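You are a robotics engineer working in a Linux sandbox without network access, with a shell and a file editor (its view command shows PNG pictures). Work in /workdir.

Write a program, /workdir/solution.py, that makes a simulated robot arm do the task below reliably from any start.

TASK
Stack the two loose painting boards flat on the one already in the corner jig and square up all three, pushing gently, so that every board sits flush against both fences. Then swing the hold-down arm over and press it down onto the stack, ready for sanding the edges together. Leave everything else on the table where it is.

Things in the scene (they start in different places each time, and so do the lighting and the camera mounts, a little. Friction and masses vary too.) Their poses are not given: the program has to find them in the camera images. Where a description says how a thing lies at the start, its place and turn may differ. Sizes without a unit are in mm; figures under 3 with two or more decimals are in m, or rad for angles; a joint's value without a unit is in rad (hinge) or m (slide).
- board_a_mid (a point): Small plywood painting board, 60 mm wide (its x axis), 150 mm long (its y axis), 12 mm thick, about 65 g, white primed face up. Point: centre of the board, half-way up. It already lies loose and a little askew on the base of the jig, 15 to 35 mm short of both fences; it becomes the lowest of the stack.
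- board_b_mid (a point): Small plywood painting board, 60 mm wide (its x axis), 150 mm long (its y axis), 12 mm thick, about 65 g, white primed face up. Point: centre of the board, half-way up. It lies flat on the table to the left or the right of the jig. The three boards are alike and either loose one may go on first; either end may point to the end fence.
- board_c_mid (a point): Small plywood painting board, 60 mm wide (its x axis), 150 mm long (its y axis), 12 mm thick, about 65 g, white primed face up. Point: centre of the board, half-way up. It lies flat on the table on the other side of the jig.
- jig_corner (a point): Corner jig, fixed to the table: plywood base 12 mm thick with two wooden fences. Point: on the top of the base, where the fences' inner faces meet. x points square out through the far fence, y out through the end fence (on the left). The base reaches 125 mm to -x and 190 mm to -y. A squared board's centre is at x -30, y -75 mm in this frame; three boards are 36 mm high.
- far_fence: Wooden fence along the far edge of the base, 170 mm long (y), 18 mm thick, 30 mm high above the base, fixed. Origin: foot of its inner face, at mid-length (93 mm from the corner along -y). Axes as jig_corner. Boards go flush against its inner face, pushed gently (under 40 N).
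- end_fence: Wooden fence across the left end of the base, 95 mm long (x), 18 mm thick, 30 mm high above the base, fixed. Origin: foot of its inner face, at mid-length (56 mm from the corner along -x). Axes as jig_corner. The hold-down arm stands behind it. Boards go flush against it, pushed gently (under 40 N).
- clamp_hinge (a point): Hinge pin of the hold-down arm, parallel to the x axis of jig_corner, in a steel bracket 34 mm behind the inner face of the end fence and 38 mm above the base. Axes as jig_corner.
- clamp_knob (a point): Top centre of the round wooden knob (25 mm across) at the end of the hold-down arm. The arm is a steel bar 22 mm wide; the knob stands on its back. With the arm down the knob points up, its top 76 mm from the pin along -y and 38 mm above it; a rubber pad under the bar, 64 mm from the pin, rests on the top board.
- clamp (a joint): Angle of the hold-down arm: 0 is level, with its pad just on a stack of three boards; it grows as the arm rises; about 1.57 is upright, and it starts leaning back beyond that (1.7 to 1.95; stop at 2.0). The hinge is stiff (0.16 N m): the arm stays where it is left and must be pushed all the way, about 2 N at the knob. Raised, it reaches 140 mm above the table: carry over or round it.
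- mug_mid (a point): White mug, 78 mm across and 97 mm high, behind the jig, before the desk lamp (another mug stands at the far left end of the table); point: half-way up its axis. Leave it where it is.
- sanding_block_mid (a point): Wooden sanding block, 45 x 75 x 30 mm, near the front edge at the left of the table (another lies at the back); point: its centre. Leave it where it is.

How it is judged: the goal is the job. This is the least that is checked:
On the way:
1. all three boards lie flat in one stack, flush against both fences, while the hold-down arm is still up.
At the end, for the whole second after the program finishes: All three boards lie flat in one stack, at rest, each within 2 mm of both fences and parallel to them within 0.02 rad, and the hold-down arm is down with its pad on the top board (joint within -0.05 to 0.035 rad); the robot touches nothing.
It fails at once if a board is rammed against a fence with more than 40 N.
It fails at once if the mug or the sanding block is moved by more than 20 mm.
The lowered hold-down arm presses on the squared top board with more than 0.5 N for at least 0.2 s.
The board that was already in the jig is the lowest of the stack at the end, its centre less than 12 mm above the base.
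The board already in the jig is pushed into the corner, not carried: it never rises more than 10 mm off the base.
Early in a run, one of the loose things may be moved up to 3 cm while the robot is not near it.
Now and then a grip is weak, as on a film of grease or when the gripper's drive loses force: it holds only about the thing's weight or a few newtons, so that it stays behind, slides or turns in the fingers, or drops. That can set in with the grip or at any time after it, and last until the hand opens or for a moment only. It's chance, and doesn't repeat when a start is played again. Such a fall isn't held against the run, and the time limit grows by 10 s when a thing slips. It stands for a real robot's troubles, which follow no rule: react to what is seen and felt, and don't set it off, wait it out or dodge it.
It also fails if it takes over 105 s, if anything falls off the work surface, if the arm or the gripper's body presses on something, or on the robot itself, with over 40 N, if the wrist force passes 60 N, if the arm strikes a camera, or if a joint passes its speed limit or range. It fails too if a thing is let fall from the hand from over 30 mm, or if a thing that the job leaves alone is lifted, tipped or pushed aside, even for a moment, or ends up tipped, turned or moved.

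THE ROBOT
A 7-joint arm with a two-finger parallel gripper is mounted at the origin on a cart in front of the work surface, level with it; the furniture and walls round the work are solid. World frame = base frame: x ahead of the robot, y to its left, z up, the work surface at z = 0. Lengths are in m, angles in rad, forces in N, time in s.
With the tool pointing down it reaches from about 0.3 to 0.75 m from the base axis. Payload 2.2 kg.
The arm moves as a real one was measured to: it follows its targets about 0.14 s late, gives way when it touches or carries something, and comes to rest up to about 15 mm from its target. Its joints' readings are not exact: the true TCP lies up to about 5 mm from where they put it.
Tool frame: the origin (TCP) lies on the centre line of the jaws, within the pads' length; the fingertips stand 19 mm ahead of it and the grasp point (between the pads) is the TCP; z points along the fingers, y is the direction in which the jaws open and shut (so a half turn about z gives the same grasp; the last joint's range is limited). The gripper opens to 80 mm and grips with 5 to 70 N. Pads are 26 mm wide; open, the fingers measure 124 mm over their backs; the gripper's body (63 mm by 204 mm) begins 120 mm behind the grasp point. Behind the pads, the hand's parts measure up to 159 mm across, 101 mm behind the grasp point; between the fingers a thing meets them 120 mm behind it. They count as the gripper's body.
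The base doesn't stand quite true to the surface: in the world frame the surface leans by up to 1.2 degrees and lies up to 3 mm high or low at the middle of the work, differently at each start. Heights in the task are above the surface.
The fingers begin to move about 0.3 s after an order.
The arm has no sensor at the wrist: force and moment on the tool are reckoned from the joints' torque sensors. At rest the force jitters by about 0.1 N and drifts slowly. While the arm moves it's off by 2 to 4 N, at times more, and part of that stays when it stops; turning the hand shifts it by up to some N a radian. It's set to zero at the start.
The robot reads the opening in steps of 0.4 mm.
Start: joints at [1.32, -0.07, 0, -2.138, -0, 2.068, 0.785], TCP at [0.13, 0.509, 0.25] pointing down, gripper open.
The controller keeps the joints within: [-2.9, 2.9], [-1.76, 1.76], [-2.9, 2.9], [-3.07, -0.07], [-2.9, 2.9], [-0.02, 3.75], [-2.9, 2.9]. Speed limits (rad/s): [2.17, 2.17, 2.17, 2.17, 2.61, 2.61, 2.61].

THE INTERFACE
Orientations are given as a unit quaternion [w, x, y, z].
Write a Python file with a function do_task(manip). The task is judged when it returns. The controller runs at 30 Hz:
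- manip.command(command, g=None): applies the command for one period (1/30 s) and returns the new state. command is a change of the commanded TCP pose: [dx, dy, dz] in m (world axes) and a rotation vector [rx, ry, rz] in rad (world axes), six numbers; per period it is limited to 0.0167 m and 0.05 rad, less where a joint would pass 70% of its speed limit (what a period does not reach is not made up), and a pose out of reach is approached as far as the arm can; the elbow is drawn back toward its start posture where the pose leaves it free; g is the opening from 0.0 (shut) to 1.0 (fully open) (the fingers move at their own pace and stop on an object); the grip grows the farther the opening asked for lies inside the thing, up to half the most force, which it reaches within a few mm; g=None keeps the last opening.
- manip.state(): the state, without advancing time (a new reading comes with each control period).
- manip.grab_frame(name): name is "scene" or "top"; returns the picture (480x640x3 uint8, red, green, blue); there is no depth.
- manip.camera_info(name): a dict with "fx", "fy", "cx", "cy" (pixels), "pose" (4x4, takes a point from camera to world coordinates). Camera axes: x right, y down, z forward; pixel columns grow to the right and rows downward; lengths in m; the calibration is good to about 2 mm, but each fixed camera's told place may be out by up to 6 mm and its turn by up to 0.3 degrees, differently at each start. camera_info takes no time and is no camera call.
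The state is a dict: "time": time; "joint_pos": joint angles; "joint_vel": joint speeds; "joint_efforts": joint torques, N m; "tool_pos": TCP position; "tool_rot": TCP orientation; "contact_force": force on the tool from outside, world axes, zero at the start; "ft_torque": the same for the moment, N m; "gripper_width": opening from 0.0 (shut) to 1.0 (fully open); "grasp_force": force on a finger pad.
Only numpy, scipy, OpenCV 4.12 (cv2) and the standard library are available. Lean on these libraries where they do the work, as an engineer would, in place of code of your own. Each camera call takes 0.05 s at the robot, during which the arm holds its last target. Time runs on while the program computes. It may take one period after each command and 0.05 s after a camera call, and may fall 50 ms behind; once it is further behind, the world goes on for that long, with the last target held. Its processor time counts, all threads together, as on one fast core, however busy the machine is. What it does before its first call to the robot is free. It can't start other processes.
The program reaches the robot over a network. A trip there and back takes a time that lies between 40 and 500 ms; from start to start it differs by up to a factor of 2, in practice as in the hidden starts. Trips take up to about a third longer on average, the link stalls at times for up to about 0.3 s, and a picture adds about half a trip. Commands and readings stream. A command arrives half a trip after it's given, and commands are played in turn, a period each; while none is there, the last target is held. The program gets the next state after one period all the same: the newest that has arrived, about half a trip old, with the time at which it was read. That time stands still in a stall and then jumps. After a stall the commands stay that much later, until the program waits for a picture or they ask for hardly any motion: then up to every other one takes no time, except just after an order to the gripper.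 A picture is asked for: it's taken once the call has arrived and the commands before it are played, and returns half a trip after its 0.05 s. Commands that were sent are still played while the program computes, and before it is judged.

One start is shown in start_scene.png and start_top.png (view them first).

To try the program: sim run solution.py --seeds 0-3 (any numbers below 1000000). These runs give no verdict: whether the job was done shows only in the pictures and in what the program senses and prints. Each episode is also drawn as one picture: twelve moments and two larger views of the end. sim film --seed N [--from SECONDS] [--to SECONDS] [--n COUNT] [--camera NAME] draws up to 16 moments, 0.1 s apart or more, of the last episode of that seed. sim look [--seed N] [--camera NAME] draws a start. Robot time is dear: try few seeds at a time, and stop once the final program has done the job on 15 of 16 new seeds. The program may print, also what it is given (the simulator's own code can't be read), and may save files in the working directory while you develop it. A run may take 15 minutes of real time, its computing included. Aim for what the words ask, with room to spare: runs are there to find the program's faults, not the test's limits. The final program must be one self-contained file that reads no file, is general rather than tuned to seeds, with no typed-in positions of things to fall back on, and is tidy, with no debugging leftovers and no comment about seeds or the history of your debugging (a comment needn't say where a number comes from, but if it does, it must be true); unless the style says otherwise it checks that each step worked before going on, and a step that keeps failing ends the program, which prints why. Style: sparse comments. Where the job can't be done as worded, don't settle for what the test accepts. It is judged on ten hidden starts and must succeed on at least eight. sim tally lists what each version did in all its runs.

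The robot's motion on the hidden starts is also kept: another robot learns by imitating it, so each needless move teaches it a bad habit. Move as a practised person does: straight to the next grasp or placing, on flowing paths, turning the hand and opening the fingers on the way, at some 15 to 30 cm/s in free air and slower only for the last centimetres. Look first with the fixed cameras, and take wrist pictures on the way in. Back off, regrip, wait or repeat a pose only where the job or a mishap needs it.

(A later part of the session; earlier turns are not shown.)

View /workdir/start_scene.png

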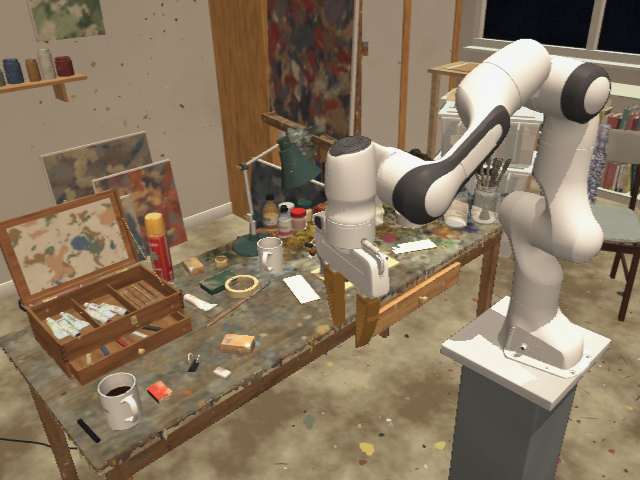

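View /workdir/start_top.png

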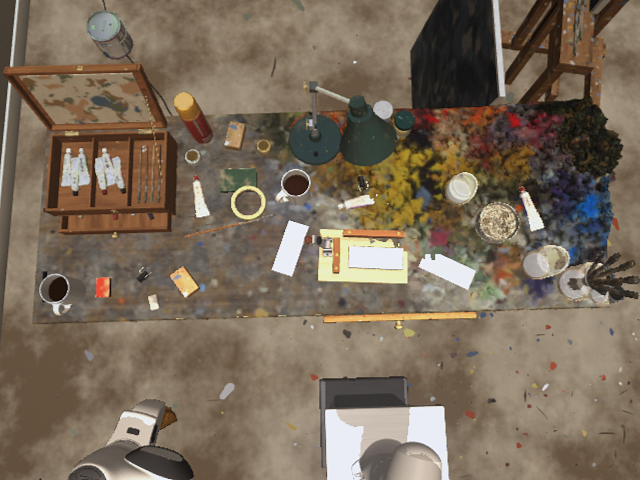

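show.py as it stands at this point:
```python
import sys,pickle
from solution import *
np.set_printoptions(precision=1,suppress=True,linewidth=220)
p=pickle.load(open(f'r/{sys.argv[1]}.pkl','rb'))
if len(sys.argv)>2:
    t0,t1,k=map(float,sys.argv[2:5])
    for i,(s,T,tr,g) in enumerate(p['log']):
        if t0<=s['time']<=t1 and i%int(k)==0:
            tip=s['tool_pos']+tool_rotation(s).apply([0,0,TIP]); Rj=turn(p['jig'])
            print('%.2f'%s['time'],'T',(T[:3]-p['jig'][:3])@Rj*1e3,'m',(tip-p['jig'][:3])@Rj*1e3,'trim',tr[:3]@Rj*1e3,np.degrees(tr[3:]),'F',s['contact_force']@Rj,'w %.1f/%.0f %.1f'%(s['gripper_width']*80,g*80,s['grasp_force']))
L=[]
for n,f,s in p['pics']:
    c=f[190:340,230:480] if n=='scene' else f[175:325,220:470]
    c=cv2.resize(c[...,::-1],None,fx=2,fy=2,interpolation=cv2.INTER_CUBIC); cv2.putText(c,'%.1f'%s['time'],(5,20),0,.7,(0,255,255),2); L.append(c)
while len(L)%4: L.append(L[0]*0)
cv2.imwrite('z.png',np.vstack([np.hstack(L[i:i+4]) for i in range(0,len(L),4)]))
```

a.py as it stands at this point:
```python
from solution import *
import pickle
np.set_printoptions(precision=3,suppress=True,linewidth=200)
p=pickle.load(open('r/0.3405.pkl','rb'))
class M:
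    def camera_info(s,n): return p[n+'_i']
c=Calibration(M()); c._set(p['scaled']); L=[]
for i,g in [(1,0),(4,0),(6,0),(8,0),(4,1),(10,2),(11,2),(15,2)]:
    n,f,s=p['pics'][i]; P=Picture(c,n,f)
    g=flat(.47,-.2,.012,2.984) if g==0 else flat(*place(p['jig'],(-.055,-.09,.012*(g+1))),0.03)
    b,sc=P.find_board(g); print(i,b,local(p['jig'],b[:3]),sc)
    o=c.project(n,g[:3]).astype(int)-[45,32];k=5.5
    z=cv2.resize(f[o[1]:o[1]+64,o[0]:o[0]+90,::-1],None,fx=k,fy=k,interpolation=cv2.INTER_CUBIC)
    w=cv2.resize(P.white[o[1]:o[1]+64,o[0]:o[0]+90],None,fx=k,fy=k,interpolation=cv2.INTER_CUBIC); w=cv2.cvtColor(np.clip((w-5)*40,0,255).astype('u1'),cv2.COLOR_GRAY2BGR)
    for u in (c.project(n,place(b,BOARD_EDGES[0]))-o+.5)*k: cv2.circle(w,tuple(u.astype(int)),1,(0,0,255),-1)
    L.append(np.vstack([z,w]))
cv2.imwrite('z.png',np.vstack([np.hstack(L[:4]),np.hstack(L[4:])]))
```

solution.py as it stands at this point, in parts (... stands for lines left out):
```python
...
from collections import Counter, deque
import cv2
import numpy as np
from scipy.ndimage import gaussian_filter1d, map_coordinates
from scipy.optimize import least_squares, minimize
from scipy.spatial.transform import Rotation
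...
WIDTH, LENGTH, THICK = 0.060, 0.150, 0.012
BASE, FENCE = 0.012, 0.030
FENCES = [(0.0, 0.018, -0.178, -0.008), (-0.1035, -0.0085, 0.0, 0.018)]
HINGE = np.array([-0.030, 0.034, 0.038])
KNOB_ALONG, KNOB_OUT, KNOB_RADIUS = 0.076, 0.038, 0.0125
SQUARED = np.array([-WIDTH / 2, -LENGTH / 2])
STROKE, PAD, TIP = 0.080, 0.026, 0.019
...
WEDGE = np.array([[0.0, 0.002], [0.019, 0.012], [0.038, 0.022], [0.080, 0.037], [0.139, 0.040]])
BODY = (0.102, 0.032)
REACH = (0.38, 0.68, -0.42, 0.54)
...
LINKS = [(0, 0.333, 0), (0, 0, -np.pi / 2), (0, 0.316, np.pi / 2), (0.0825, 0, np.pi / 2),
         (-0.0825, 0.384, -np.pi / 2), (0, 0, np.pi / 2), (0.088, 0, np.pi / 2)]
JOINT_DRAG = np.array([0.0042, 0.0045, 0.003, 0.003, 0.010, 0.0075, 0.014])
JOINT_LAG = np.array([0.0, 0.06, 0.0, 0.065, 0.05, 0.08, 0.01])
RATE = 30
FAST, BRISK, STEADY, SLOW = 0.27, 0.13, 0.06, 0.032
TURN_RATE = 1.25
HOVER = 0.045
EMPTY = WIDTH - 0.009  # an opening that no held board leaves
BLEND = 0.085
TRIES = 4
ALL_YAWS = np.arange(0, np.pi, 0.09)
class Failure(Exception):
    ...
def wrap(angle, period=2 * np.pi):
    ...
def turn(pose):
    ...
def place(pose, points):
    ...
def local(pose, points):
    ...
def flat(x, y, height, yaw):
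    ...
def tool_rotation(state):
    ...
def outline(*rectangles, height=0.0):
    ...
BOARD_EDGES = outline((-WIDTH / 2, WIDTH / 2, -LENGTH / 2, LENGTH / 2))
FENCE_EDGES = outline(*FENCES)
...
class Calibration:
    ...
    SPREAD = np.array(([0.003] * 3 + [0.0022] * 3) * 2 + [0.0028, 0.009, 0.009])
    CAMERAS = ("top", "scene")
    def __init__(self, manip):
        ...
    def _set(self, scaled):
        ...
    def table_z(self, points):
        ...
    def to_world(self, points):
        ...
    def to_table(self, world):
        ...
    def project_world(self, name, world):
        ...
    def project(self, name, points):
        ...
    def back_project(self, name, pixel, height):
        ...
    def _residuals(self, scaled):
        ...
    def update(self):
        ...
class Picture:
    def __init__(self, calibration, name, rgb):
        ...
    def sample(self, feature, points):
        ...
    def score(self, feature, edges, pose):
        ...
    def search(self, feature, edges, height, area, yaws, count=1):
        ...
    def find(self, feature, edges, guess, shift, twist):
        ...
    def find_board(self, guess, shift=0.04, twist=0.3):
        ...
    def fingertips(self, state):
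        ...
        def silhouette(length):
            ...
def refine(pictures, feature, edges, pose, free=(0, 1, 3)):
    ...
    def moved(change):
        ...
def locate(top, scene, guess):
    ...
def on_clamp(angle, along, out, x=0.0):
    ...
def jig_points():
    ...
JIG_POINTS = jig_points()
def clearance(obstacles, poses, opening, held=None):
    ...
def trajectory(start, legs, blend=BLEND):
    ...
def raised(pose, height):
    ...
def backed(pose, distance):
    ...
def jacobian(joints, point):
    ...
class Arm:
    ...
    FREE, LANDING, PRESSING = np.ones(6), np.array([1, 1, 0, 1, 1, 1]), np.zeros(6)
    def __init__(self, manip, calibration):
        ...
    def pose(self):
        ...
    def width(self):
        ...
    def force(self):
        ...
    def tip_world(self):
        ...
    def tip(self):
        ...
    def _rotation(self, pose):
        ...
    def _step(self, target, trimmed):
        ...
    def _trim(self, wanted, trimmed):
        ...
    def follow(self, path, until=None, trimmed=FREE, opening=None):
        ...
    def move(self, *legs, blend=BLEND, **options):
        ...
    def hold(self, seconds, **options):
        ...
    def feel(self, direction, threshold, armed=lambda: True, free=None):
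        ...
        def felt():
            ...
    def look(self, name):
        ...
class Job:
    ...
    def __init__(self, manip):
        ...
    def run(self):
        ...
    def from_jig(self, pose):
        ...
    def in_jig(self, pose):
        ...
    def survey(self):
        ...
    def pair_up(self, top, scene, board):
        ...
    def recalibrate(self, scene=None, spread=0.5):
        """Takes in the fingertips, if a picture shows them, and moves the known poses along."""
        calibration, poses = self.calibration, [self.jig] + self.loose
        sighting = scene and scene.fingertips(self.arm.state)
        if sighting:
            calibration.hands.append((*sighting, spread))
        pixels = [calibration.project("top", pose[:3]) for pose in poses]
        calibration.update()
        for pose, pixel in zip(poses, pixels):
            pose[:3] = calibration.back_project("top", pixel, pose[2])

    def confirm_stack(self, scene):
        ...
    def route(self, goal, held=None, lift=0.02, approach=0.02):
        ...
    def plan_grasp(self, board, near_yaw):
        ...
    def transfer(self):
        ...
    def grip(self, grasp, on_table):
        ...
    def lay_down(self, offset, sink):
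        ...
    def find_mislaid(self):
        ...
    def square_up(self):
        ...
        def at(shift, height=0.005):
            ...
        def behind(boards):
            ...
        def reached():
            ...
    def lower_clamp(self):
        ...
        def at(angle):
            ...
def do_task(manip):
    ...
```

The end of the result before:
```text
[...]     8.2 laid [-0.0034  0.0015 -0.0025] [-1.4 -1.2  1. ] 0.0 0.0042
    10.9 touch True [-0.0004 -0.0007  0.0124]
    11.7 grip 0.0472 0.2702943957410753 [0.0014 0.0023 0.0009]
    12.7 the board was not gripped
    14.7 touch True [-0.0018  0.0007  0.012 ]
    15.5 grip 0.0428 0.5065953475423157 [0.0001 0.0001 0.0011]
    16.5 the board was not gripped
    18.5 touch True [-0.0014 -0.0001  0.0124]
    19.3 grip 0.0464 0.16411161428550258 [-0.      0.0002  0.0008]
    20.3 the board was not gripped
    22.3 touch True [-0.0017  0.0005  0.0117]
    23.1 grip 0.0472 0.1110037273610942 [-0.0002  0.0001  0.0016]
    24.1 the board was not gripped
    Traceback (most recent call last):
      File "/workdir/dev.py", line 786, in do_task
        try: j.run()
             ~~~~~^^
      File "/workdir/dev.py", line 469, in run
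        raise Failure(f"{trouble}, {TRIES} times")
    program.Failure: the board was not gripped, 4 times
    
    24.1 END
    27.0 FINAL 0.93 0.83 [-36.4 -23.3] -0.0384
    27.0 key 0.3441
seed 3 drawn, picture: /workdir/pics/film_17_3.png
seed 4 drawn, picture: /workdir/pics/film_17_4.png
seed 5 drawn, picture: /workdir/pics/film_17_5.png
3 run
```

```bash
cd /workdir; sed -i 's/pose\[:3\] = calibration.back_project("top", pixel, pose\[2\])/pose[:2] = calibration.back_project("top", pixel, pose[2])[:2]/' solution.py
python3 - <<'E'
s=open('show.py').read()
s=s.replace("if len(sys.argv)>2:","class M:\n    def camera_info(s,n): return p[n+'_i']\nc=Calibration(M()); c._set(p['scaled'])\nif len(sys.argv)>2:")
s=s.replace("(T[:3]-p['jig'][:3])","(c.to_table(T[:3])-p['jig'][:3])").replace("(tip-p['jig'][:3])","(c.to_table(tip)-p['jig'][:3])")
open('show.py','w').write(s)
E
python3 show.py 0.3405 19 33 4
```

```text
19.09 T [-62.1 -97.4  22.7] m [-62.6 -99.5  25.2] trim [ 1.2 -4.6 -0.2] [-0.4 -0.2 -0.1] F [-1.5  1.7  5. ] w 55.9/71 36.0
19.23 T [-62.1 -97.4  22.7] m [-62.6 -99.5  25.2] trim [ 1.2 -4.6 -0.2] [-0.4 -0.2 -0.1] F [-1.9  1.7  6. ] w 55.9/71 36.1
19.36 T [-62.1 -97.4  22.7] m [-62.6 -99.5  25.2] trim [ 1.2 -4.6 -0.2] [-0.4 -0.2 -0.1] F [-2.3  1.5  5.9] w 58.3/71 8.4
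19.49 T [-62.1 -97.4  23. ] m [ -62.7 -100.6   24.9] trim [ 1.3 -4.2 -0.6] [-0.4 -0.2 -0.2] F [-0.4  0.1 -1.1] w 69.0/71 0.0
19.63 T [-62.1 -97.4  29. ] m [ -63.1 -102.1   24.5] trim [ 1.5 -3.  -0.8] [-0.4 -0.2 -0.2] F [-0.1 -0.4 -1.2] w 71.0/71 0.0
19.77 T [-62.4 -97.8  43. ] m [ -63.1 -102.1   24.5] trim [ 1.8 -1.6 -0.8] [-0.3 -0.3 -0.2] F [ 0.3 -0.2 -0.8] w 71.0/71 0.0
19.89 T [ -65.1 -101.4   52.3] m [ -62.7 -101.3   25.5] trim [ 1.9 -0.9 -0.8] [-0.3 -0.3 -0.3] F [ 0.9  0.3 -1.6] w 71.0/80 0.0
20.01 T [ -70.3 -108.7   53.7] m [ -62.9 -101.8   32.3] trim [ 1.9 -0.9 -0.8] [-0.3 -0.3 -0.3] F [-0.4  0.4 -1.7] w 71.0/80 0.0
20.16 T [ -76.  -116.7   53.7] m [ -61.9 -104.2   44.5] trim [ 1.9 -0.9 -0.8] [-0.2 -0.4 -0.3] F [ 0.1  0.1 -0.9] w 71.0/80 0.0
20.29 T [ -81.7 -124.6   53.7] m [ -61.9 -109.8   49.7] trim [ 1.6 -0.9 -0.8] [-0.  -0.3 -0.3] F [-0.1  0.9 -1.5] w 73.0/80 0.0
20.43 T [ -87.4 -132.5   53.7] m [ -68.3 -118.6   48.8] trim [ 1.4 -0.9 -0.5] [ 0.1 -0.2 -0.3] F [ 0.8  0.2 -1.5] w 79.7/80 0.0
20.56 T [ -93.1 -140.4   53.7] m [ -74.3 -126.5   47.3] trim [ 1.4 -0.9  0.4] [ 0.2 -0.2 -0.3] F [ 1.5  0.3 -1. ] w 80.1/80 0.0
20.69 T [ -98.5 -148.    53.7] m [ -80.3 -134.3   46.7] trim [ 1.4 -0.9  1.5] [ 0.3 -0.2 -0.3] F [ 0.   0.1 -1.1] w 80.1/80 0.0
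20.82 T [-101.8 -152.6   53.7] m [ -85.8 -141.8   47.4] trim [ 1.4 -0.9  2.6] [ 0.3 -0.2 -0.3] F [ 0.1  0.4 -2.2] w 80.1/80 0.0
20.96 T [-102.4 -153.3   53.7] m [ -90.9 -149.    48.8] trim [ 1.4 -0.9  3.8] [ 0.4 -0.3 -0.3] F [ 0.6  0.  -1.3] w 80.1/80 0.0
21.35 T [-102.4 -153.3   52.7] m [ -96.  -155.9   51.6] trim [ 1.4 -0.5  4.4] [ 0.4 -0.3 -0.3] F [ 0.4 -1.1 -0.7] w 80.1/80 0.0
21.48 T [-102.5 -153.5   44.3] m [ -96.  -155.9   51.5] trim [0.8 0.2 4.5] [ 0.4 -0.4 -0.3] F [ 0.6 -1.3 -0.8] w 80.1/80 0.0
21.63 T [-102.8 -153.9   28.6] m [ -97.  -155.7   50.5] trim [-0.6  0.8  4.5] [ 0.4 -0.5 -0.3] F [ 0.7 -1.6 -0.2] w 80.1/80 0.0
21.77 T [-103.  -154.1   15.5] m [ -98.7 -155.    45.3] trim [-1.5  1.1  4.5] [ 0.4 -0.5 -0.3] F [ 0.6 -1.4  1.3] w 80.1/80 0.0
21.89 T [-103.  -154.2    7.9] m [-101.8 -153.9   33.2] trim [-1.9  1.1  4.5] [ 0.4 -0.4 -0.3] F [-0.  -1.6 -0.2] w 80.1/80 0.0
22.02 T [-103.  -154.2    5.2] m [-105.3 -153.    18.4] trim [-1.8  1.1  4.5] [ 0.4 -0.3 -0.3] F [ 0.7 -0.9 -1. ] w 80.1/80 0.0
22.16 T [-103.  -154.1    5. ] m [-107.2 -152.7    8.8] trim [-1.4  1.   4.5] [ 0.4 -0.2 -0.2] F [ 0.5 -1.8 -1.5] w 80.1/80 0.0
22.28 T [ -99.7 -151.8    5. ] m [-108.3 -152.6    6.1] trim [-1.4  1.   4.5] [ 0.4 -0.2 -0.2] F [ 0.6 -1.  -0.2] w 80.1/80 0.0
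22.43 T [ -93.3 -147.2    5. ] m [-107.9 -152.4    6.3] trim [-1.4  1.   4.5] [ 0.4 -0.2 -0.2] F [ 0.1 -1.1  0.2] w 80.1/80 0.0
22.56 T [ -86.8 -142.5    5. ] m [-105.4 -150.     7.5] trim [-1.4  1.   4.5] [ 0.4 -0.2 -0.2] F [-0.8 -1.5 -0.9] w 80.1/80 0.0
22.68 T [ -80.3 -137.8    5. ] m [-100.7 -146.4    9.5] trim [-1.4  1.   4.5] [ 0.4 -0.2 -0.2] F [-1.1 -1.8 -1.4] w 80.1/80 0.0
22.82 T [ -73.8 -133.2    5. ] m [ -93.5 -141.8   10.8] trim [-1.4  1.   4.5] [ 0.4 -0.2 -0.2] F [-1.1 -1.3 -1.2] w 80.1/80 0.2
22.95 T [ -67.3 -128.6    5. ] m [ -87.9 -138.4   10.6] trim [-1.4  1.   4.5] [ 0.4 -0.2 -0.2] F [-0.1 -2.5 -0.1] w 80.1/80 0.6
23.08 T [ -62.  -126.3    5. ] m [ -82.  -134.5   10.5] trim [-1.4  1.   4.5] [ 0.4 -0.2 -0.2] F [-1.1 -2.9  0.1] w 80.1/80 1.0
23.22 T [ -57.7 -126.3    5. ] m [ -76.  -129.9   10.9] trim [-1.4  1.   4.5] [ 0.4 -0.2 -0.2] F [-0.6 -1.9 -0.3] w 80.1/80 1.0
23.36 T [ -53.5 -126.3    5. ] m [ -70.7 -126.4   10.7] trim [-1.4  1.   4.5] [ 0.4 -0.2 -0.2] F [-1.4 -2.7  0.8] w 80.1/80 1.2
23.49 T [ -49.2 -126.3    5. ] m [ -67.8 -126.2   10.5] trim [-1.4  1.   4.5] [ 0.4 -0.2 -0.2] F [-2.5 -1.4  0.5] w 80.1/80 1.3
23.62 T [ -44.9 -126.3    5. ] m [ -66.2 -125.9   10.3] trim [-1.4  1.   4.5] [ 0.4 -0.2 -0.2] F [-3.8 -1.2  1. ] w 80.1/80 2.1
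23.77 T [ -40.7 -126.3    5. ] m [ -63.8 -125.7   10.4] trim [-1.4  1.   4.5] [ 0.4 -0.2 -0.2] F [-4.6 -0.7  1.1] w 80.1/80 1.9
23.90 T [ -36.4 -126.3    5. ] m [ -59.7 -125.4   10.4] trim [-1.4  1.   4.5] [ 0.4 -0.2 -0.2] F [-5. -1.  2.] w 80.1/80 2.3
24.02 T [ -35.6 -126.1    5. ] m [ -59.  -125.    10.2] trim [-1.4  1.   4.5] [ 0.4 -0.2 -0.2] F [-7.7 -2.7  4. ] w 80.1/80 4.2
24.15 T [ -40.3 -123.     5. ] m [ -58.7 -124.9   10.2] trim [-1.4  1.   4.5] [ 0.4 -0.2 -0.2] F [-8.7 -3.   3.2] w 80.1/80 4.7
24.28 T [ -46.8 -118.7    5. ] m [ -58.7 -124.9   10.1] trim [-1.4  1.   4.5] [ 0.4 -0.2 -0.2] F [-9.2 -2.8  3.7] w 80.1/80 4.8
24.43 T [ -49.1 -114.4    5. ] m [ -59.  -124.7    9.9] trim [-1.4  1.   4.5] [ 0.4 -0.2 -0.2] F [-8.3 -4.4  5.2] w 80.1/80 5.0
24.57 T [ -49.2 -110.1    5. ] m [ -59.  -124.4    9.7] trim [-1.4  1.   4.5] [ 0.4 -0.2 -0.2] F [-7.7 -6.2  6.5] w 80.1/80 5.5
24.69 T [ -49.2 -105.8    5. ] m [ -59.1 -124.2    9.8] trim [-1.4  1.   4.5] [ 0.4 -0.2 -0.2] F [-7.2 -8.2  5.7] w 80.1/80 6.0
24.82 T [ -49.1 -101.6    5. ] m [ -59.  -123.4    9.7] trim [-1.4  1.   4.5] [ 0.4 -0.2 -0.2] F [-7.1 -9.   5.5] w 80.1/80 6.4
24.96 T [-49.1 -97.3   5. ] m [ -59.  -120.9    9.7] trim [-1.4  1.   4.5] [ 0.4 -0.2 -0.2] F [-7.5 -9.8  6.5] w 80.1/80 6.9
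25.08 T [-49.1 -93.    5. ] m [ -59.  -118.1    9.6] trim [-1.4  1.   4.5] [ 0.4 -0.2 -0.2] F [ -7.5 -10.1   6.4] w 80.1/80 7.3
25.22 T [-48.8 -93.5   5. ] m [ -59.  -116.7    9.5] trim [-1.4  1.   4.5] [ 0.4 -0.2 -0.2] F [ -7.1 -12.2   6.3] w 80.1/80 8.3
25.36 T [-46.3 -96.2   5. ] m [ -59.  -116.7    9.5] trim [-1.4  1.   4.5] [ 0.4 -0.2 -0.2] F [ -7.  -12.7   6.3] w 80.1/80 8.5
25.49 T [-43.5 -99.4   5. ] m [ -59.  -116.9    9.5] trim [-1.4  1.   4.5] [ 0.4 -0.2 -0.2] F [ -7.  -10.9   6.3] w 80.1/80 8.0
25.62 T [ -41.4 -101.9    5. ] m [ -59.  -117.     9.5] trim [-1.4  1.   4.5] [ 0.4 -0.2 -0.2] F [-7.  -9.5  6.4] w 80.1/80 7.6
25.76 T [ -41.1 -102.1    5. ] m [ -59.1 -117.1    9.5] trim [-1.4  1.   4.5] [ 0.4 -0.2 -0.2] F [-7.1 -8.3  6.6] w 80.1/80 7.3
25.89 T [ -41.1 -102.1    5. ] m [ -59.  -117.2    9.5] trim [-1.4  1.   4.5] [ 0.4 -0.2 -0.2] F [-7.2 -8.2  6.4] w 80.1/80 7.3
26.02 T [ -41.1 -102.1    5. ] m [ -59.  -117.1    9.5] trim [-1.4  1.   4.5] [ 0.4 -0.2 -0.2] F [-7.1 -8.3  6.4] w 80.1/80 7.3
26.16 T [ -46.4 -106.9    5. ] m [ -59.  -117.2    9.5] trim [-1.4  1.   4.5] [ 0.4 -0.2 -0.2] F [-7.1 -8.3  6.4] w 80.1/80 7.3
26.29 T [ -59.1 -118.4    5. ] m [ -59.  -117.2    9.5] trim [-1.4  1.   4.5] [ 0.4 -0.2 -0.2] F [-7.3 -7.6  6.4] w 80.1/80 7.3
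26.43 T [ -70.  -128.2    5. ] m [ -59.4 -117.8    9.4] trim [-1.4  1.   4.5] [ 0.4 -0.2 -0.2] F [-3.8 -2.6  5.9] w 80.1/80 5.3
26.54 T [ -71.  -129.2    5. ] m [ -60.4 -118.8    9.3] trim [-1.4  1.   4.5] [ 0.4 -0.2 -0.2] F [0.4 0.8 3.2] w 80.1/80 2.7
26.69 T [ -71.  -129.2    7.1] m [ -62.9 -122.7    9.4] trim [-1.4  1.   3.9] [ 0.4 -0.3 -0.2] F [1.4 1.2 1.6] w 80.1/80 1.6
26.83 T [ -71.  -129.2   18. ] m [ -63.9 -123.9    9.3] trim [-1.4  1.   3.7] [ 0.3 -0.2 -0.1] F [1.4 0.7 1.1] w 80.1/80 1.4
26.96 T [ -70.8 -127.8   35.2] m [ -64.  -123.8   10.2] trim [-2.5  0.3  3.7] [ 0.3 -0.1 -0. ] F [ 1.8 -0.1 -0.3] w 80.1/12 0.8
27.09 T [ -68.9 -115.5   55.2] m [ -67.8 -124.    16.1] trim [-3.3 -0.   3.7] [ 0.2 -0.1  0. ] F [ 0.3 -1.7 -3.1] w 80.1/12 0.0
27.23 T [-65.2 -90.7  78. ] m [ -70.7 -122.7   31.1] trim [-3.4 -0.   3.7] [ 0.2 -0.1  0. ] F [-0.2 -2.2 -2.3] w 80.1/12 0.0
27.36 T [-61.  -63.5 101.2] m [ -70.4 -114.5   54. ] trim [-3.4 -0.   3.7] [ 0.2 -0.1  0. ] F [ 0.  -3.2 -2.2] w 80.1/12 0.0
27.49 T [-56.8 -35.5 122.2] m [-67.3 -92.6  80.6] trim [-3.4 -0.   3.7] [ 0.1 -0.2  0. ] F [-0.5 -2.2 -1.2] w 72.2/12 0.0
27.62 T [-51.9  -3.5 132. ] m [-63.5 -62.7 106.5] trim [-3.4 -0.   3.7] [ 0.1 -0.2  0. ] F [-0.2 -2.1 -2.1] w 59.5/12 0.0
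27.76 T [-46.6  31.8 133. ] m [-59.5 -32.5 128.2] trim [-3.4 -0.   3.7] [ 0.1 -0.2  0. ] F [-1.  -2.2 -0.4] w 46.4/12 0.0
27.89 T [-41.2  67.3 132.8] m [-56.1  -2.  138.6] trim [-3.4 -0.   3.7] [ 0.1 -0.2  0. ] F [-0.1 -2.3  0.1] w 32.9/12 0.0
28.02 T [-36.2 100.2 126.7] m [-54.5  28.4 140. ] trim [-3.4 -0.   3.6] [ 0.1 -0.2  0. ] F [-0.6 -2.4 -0.7] w 20.6/12 0.0
28.16 T [-32.9 121.8 108.5] m [-50.4  65.1 137.9] trim [-3.3 -0.   3.4] [ 0.  -0.2  0. ] F [ 0.1 -0.9 -0.9] w 12.7/12 0.0
28.29 T [-32.  127.6  92.2] m [-44.   97.7 131.4] trim [-3.2 -0.   3.3] [ 0.  -0.2  0. ] F [ 0.  -0.5  0.3] w 11.9/12 0.0
28.42 T [-32.  127.8  86.8] m [-39.9 120.8 114.3] trim [-3.1 -0.   3.3] [ 0.  -0.2  0. ] F [0.3 0.4 0.3] w 11.9/12 0.0
28.82 T [-32.  127.7  86.6] m [-39.  126.8  80.6] trim [-2.8 -0.   3.3] [-0.  -0.1  0. ] F [-0.5  0.6 -1.8] w 11.9/12 0.0
28.95 T [-32.  124.9  87.4] m [-36.5 127.2  82.5] trim [-2.8 -0.   3.3] [-0.  -0.1  0. ] F [-0.4 -0.5 -1.8] w 11.9/12 0.0
29.09 T [-32.  115.3  90.4] m [-35.4 127.1  83.3] trim [-2.8 -0.   3.3] [-0.  -0.1  0. ] F [-0.9 -0.1 -1.6] w 11.9/12 0.0
29.22 T [-32.  103.5  95.9] m [-34.7 122.7  83.2] trim [-2.8 -0.   3.3] [-0.  -0.1  0. ] F [-0.3  0.9 -1.8] w 11.9/12 0.0
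29.35 T [-32.   92.1 102.7] m [-33.4 113.3  84.9] trim [-2.8 -0.   3.3] [-0.  -0.1  0. ] F [-0.3  0.6 -1.7] w 11.9/12 0.0
29.49 T [-32.   80.4 109. ] m [-31.2 101.3  91. ] trim [-2.8 -0.   3.3] [-0.  -0.1  0. ] F [ 0.6  0.8 -2.6] w 11.9/12 0.0
29.62 T [-32.   68.3 114.5] m [-30.6  93.2  98.5] trim [-2.8 -0.   3.3] [-0.  -0.1  0. ] F [ 0.3  2.9 -2.5] w 11.9/12 1.0
29.76 T [-32.   55.6 118.5] m [-30.6  84.6 105.2] trim [-2.8 -0.   3.3] [-0.  -0.1  0. ] F [-0.7  3.3 -2. ] w 11.9/12 1.1
29.89 T [-32.   42.5 120.5] m [-30.8  74.5 110.8] trim [-2.8 -0.   3.3] [-0.  -0.1  0. ] F [-0.1  2.1 -1.8] w 11.9/12 1.0
30.02 T [-32.   29.4 120. ] m [-30.7  63.8 114.8] trim [-2.8 -0.   3.3] [-0.  -0.1  0. ] F [-0.5  3.4 -0.3] w 11.9/12 1.1
30.15 T [-32.   16.6 116.6] m [-29.9  52.3 117.6] trim [-2.8 -0.   3.3] [-0.  -0.1  0. ] F [-2.1  2.2 -1.5] w 11.9/12 1.1
30.29 T [-32.    4.5 111.2] m [-29.7  37.8 118.5] trim [-2.8 -0.   3.3] [-0.  -0.1  0. ] F [-1.1  2.2 -1.8] w 11.9/12 1.0
30.43 T [-32.   -7.2 104.8] m [-29.5  24.  116. ] trim [-2.8 -0.   3.3] [-0.  -0.1  0. ] F [-0.7  1.4  0.7] w 11.9/12 1.0
30.56 T [-32.  -18.1  97.2] m [-30.2  10.5 110.8] trim [-2.8 -0.   3.3] [-0.  -0.1  0. ] F [-0.6  1.9  0.7] w 11.9/12 1.0
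30.68 T [-32.  -27.7  88.8] m [-30.8  -1.6 105.6] trim [-2.8 -0.   3.3] [-0.  -0.1  0. ] F [ 0.2  2.  -0.1] w 11.9/12 0.8
30.82 T [-32.  -33.1  81.9] m [-32.4 -14.1  99.4] trim [-2.8 -0.   3.3] [-0.  -0.1  0. ] F [0.  1.9 0.9] w 11.9/12 0.8
30.96 T [-32.  -34.4  77.3] m [-33.2 -24.7  92.5] trim [-2.8 -0.   3.3] [-0.  -0.1  0. ] F [0.2 1.4 1.3] w 11.9/12 0.7
31.08 T [-32.  -35.1  73.1] m [-33.8 -32.2  85.9] trim [-2.8 -0.   3.3] [-0.  -0.1  0. ] F [ 0.7  1.1 -0.1] w 11.9/12 0.6
31.23 T [-32.  -35.7  68.9] m [-33.8 -34.9  80.2] trim [-2.8 -0.   3.3] [-0.  -0.1  0. ] F [-0.1 -1.4  1.6] w 11.9/12 0.9
31.36 T [-32.  -36.4  64.6] m [-33.7 -35.8  77.4] trim [-2.8 -0.   3.3] [-0.  -0.1  0. ] F [-0.7 -1.6  1.2] w 11.9/12 1.1
31.49 T [-32.  -37.1  60.4] m [-33.7 -37.1  74.5] trim [-2.8 -0.   3.3] [-0.  -0.1  0. ] F [-0.8 -0.4  3.7] w 11.9/12 2.3
31.62 T [-32.  -37.6  57.3] m [-33.1 -37.2  73.7] trim [-2.8 -0.   3.3] [-0.  -0.1  0. ] F [-1.9 -0.5  6.2] w 11.9/12 3.4
31.77 T [-32.  -37.6  57.3] m [-33.  -37.2  73.2] trim [-2.8 -0.   3.3] [-0.  -0.1  0. ] F [-1.1 -0.9  7.4] w 11.9/12 4.2
31.89 T [-32.  -37.6  57.3] m [-32.6 -37.2  72.8] trim [-2.8 -0.   3.3] [-0.  -0.1  0. ] F [-2.2 -1.1  8.5] w 11.9/12 4.8
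32.02 T [-32.  -37.6  58.3] m [-32.5 -37.2  72.8] trim [-2.8 -0.   3.3] [-0.  -0.1  0. ] F [-2.1 -0.8  8.2] w 11.9/12 4.8
32.16 T [-32.  -37.8  66.7] m [-32.6 -37.2  72.8] trim [-2.8 -0.   3.3] [-0.  -0.1  0. ] F [-2.1 -0.8  8.1] w 11.9/12 4.8
32.29 T [-32.  -38.2  82.8] m [-32.5 -37.2  73. ] trim [-2.8 -0.   3.3] [-0.  -0.1  0. ] F [-2.7 -0.7  6.8] w 11.9/12 4.4
32.42 T [-32.  -38.6 100.2] m [-33.3 -37.2  75.5] trim [-2.8 -0.   3.3] [-0.  -0.1  0. ] F [-1.  -0.6 -0.5] w 11.9/12 0.6
32.55 T [-32.  -39.  117.4] m [-34.6 -37.3  82.6] trim [-2.8 -0.   3.3] [-0.  -0.1  0. ] F [-0.8 -0.8 -3.2] w 11.9/12 0.0
32.67 T [-32.  -39.3 131.3] m [-34.1 -37.3  96.6] trim [-2.8 -0.   3.3] [-0.  -0.1  0. ] F [-0.6 -0.7 -2.2] w 11.9/12 0.0
32.83 T [-32.  -39.4 135.8] m [-33.3 -37.5 117.9] trim [-2.8 -0.   3.3] [-0.  -0.1  0. ] F [-0.  -0.6 -1.6] w 11.9/12 0.0
```

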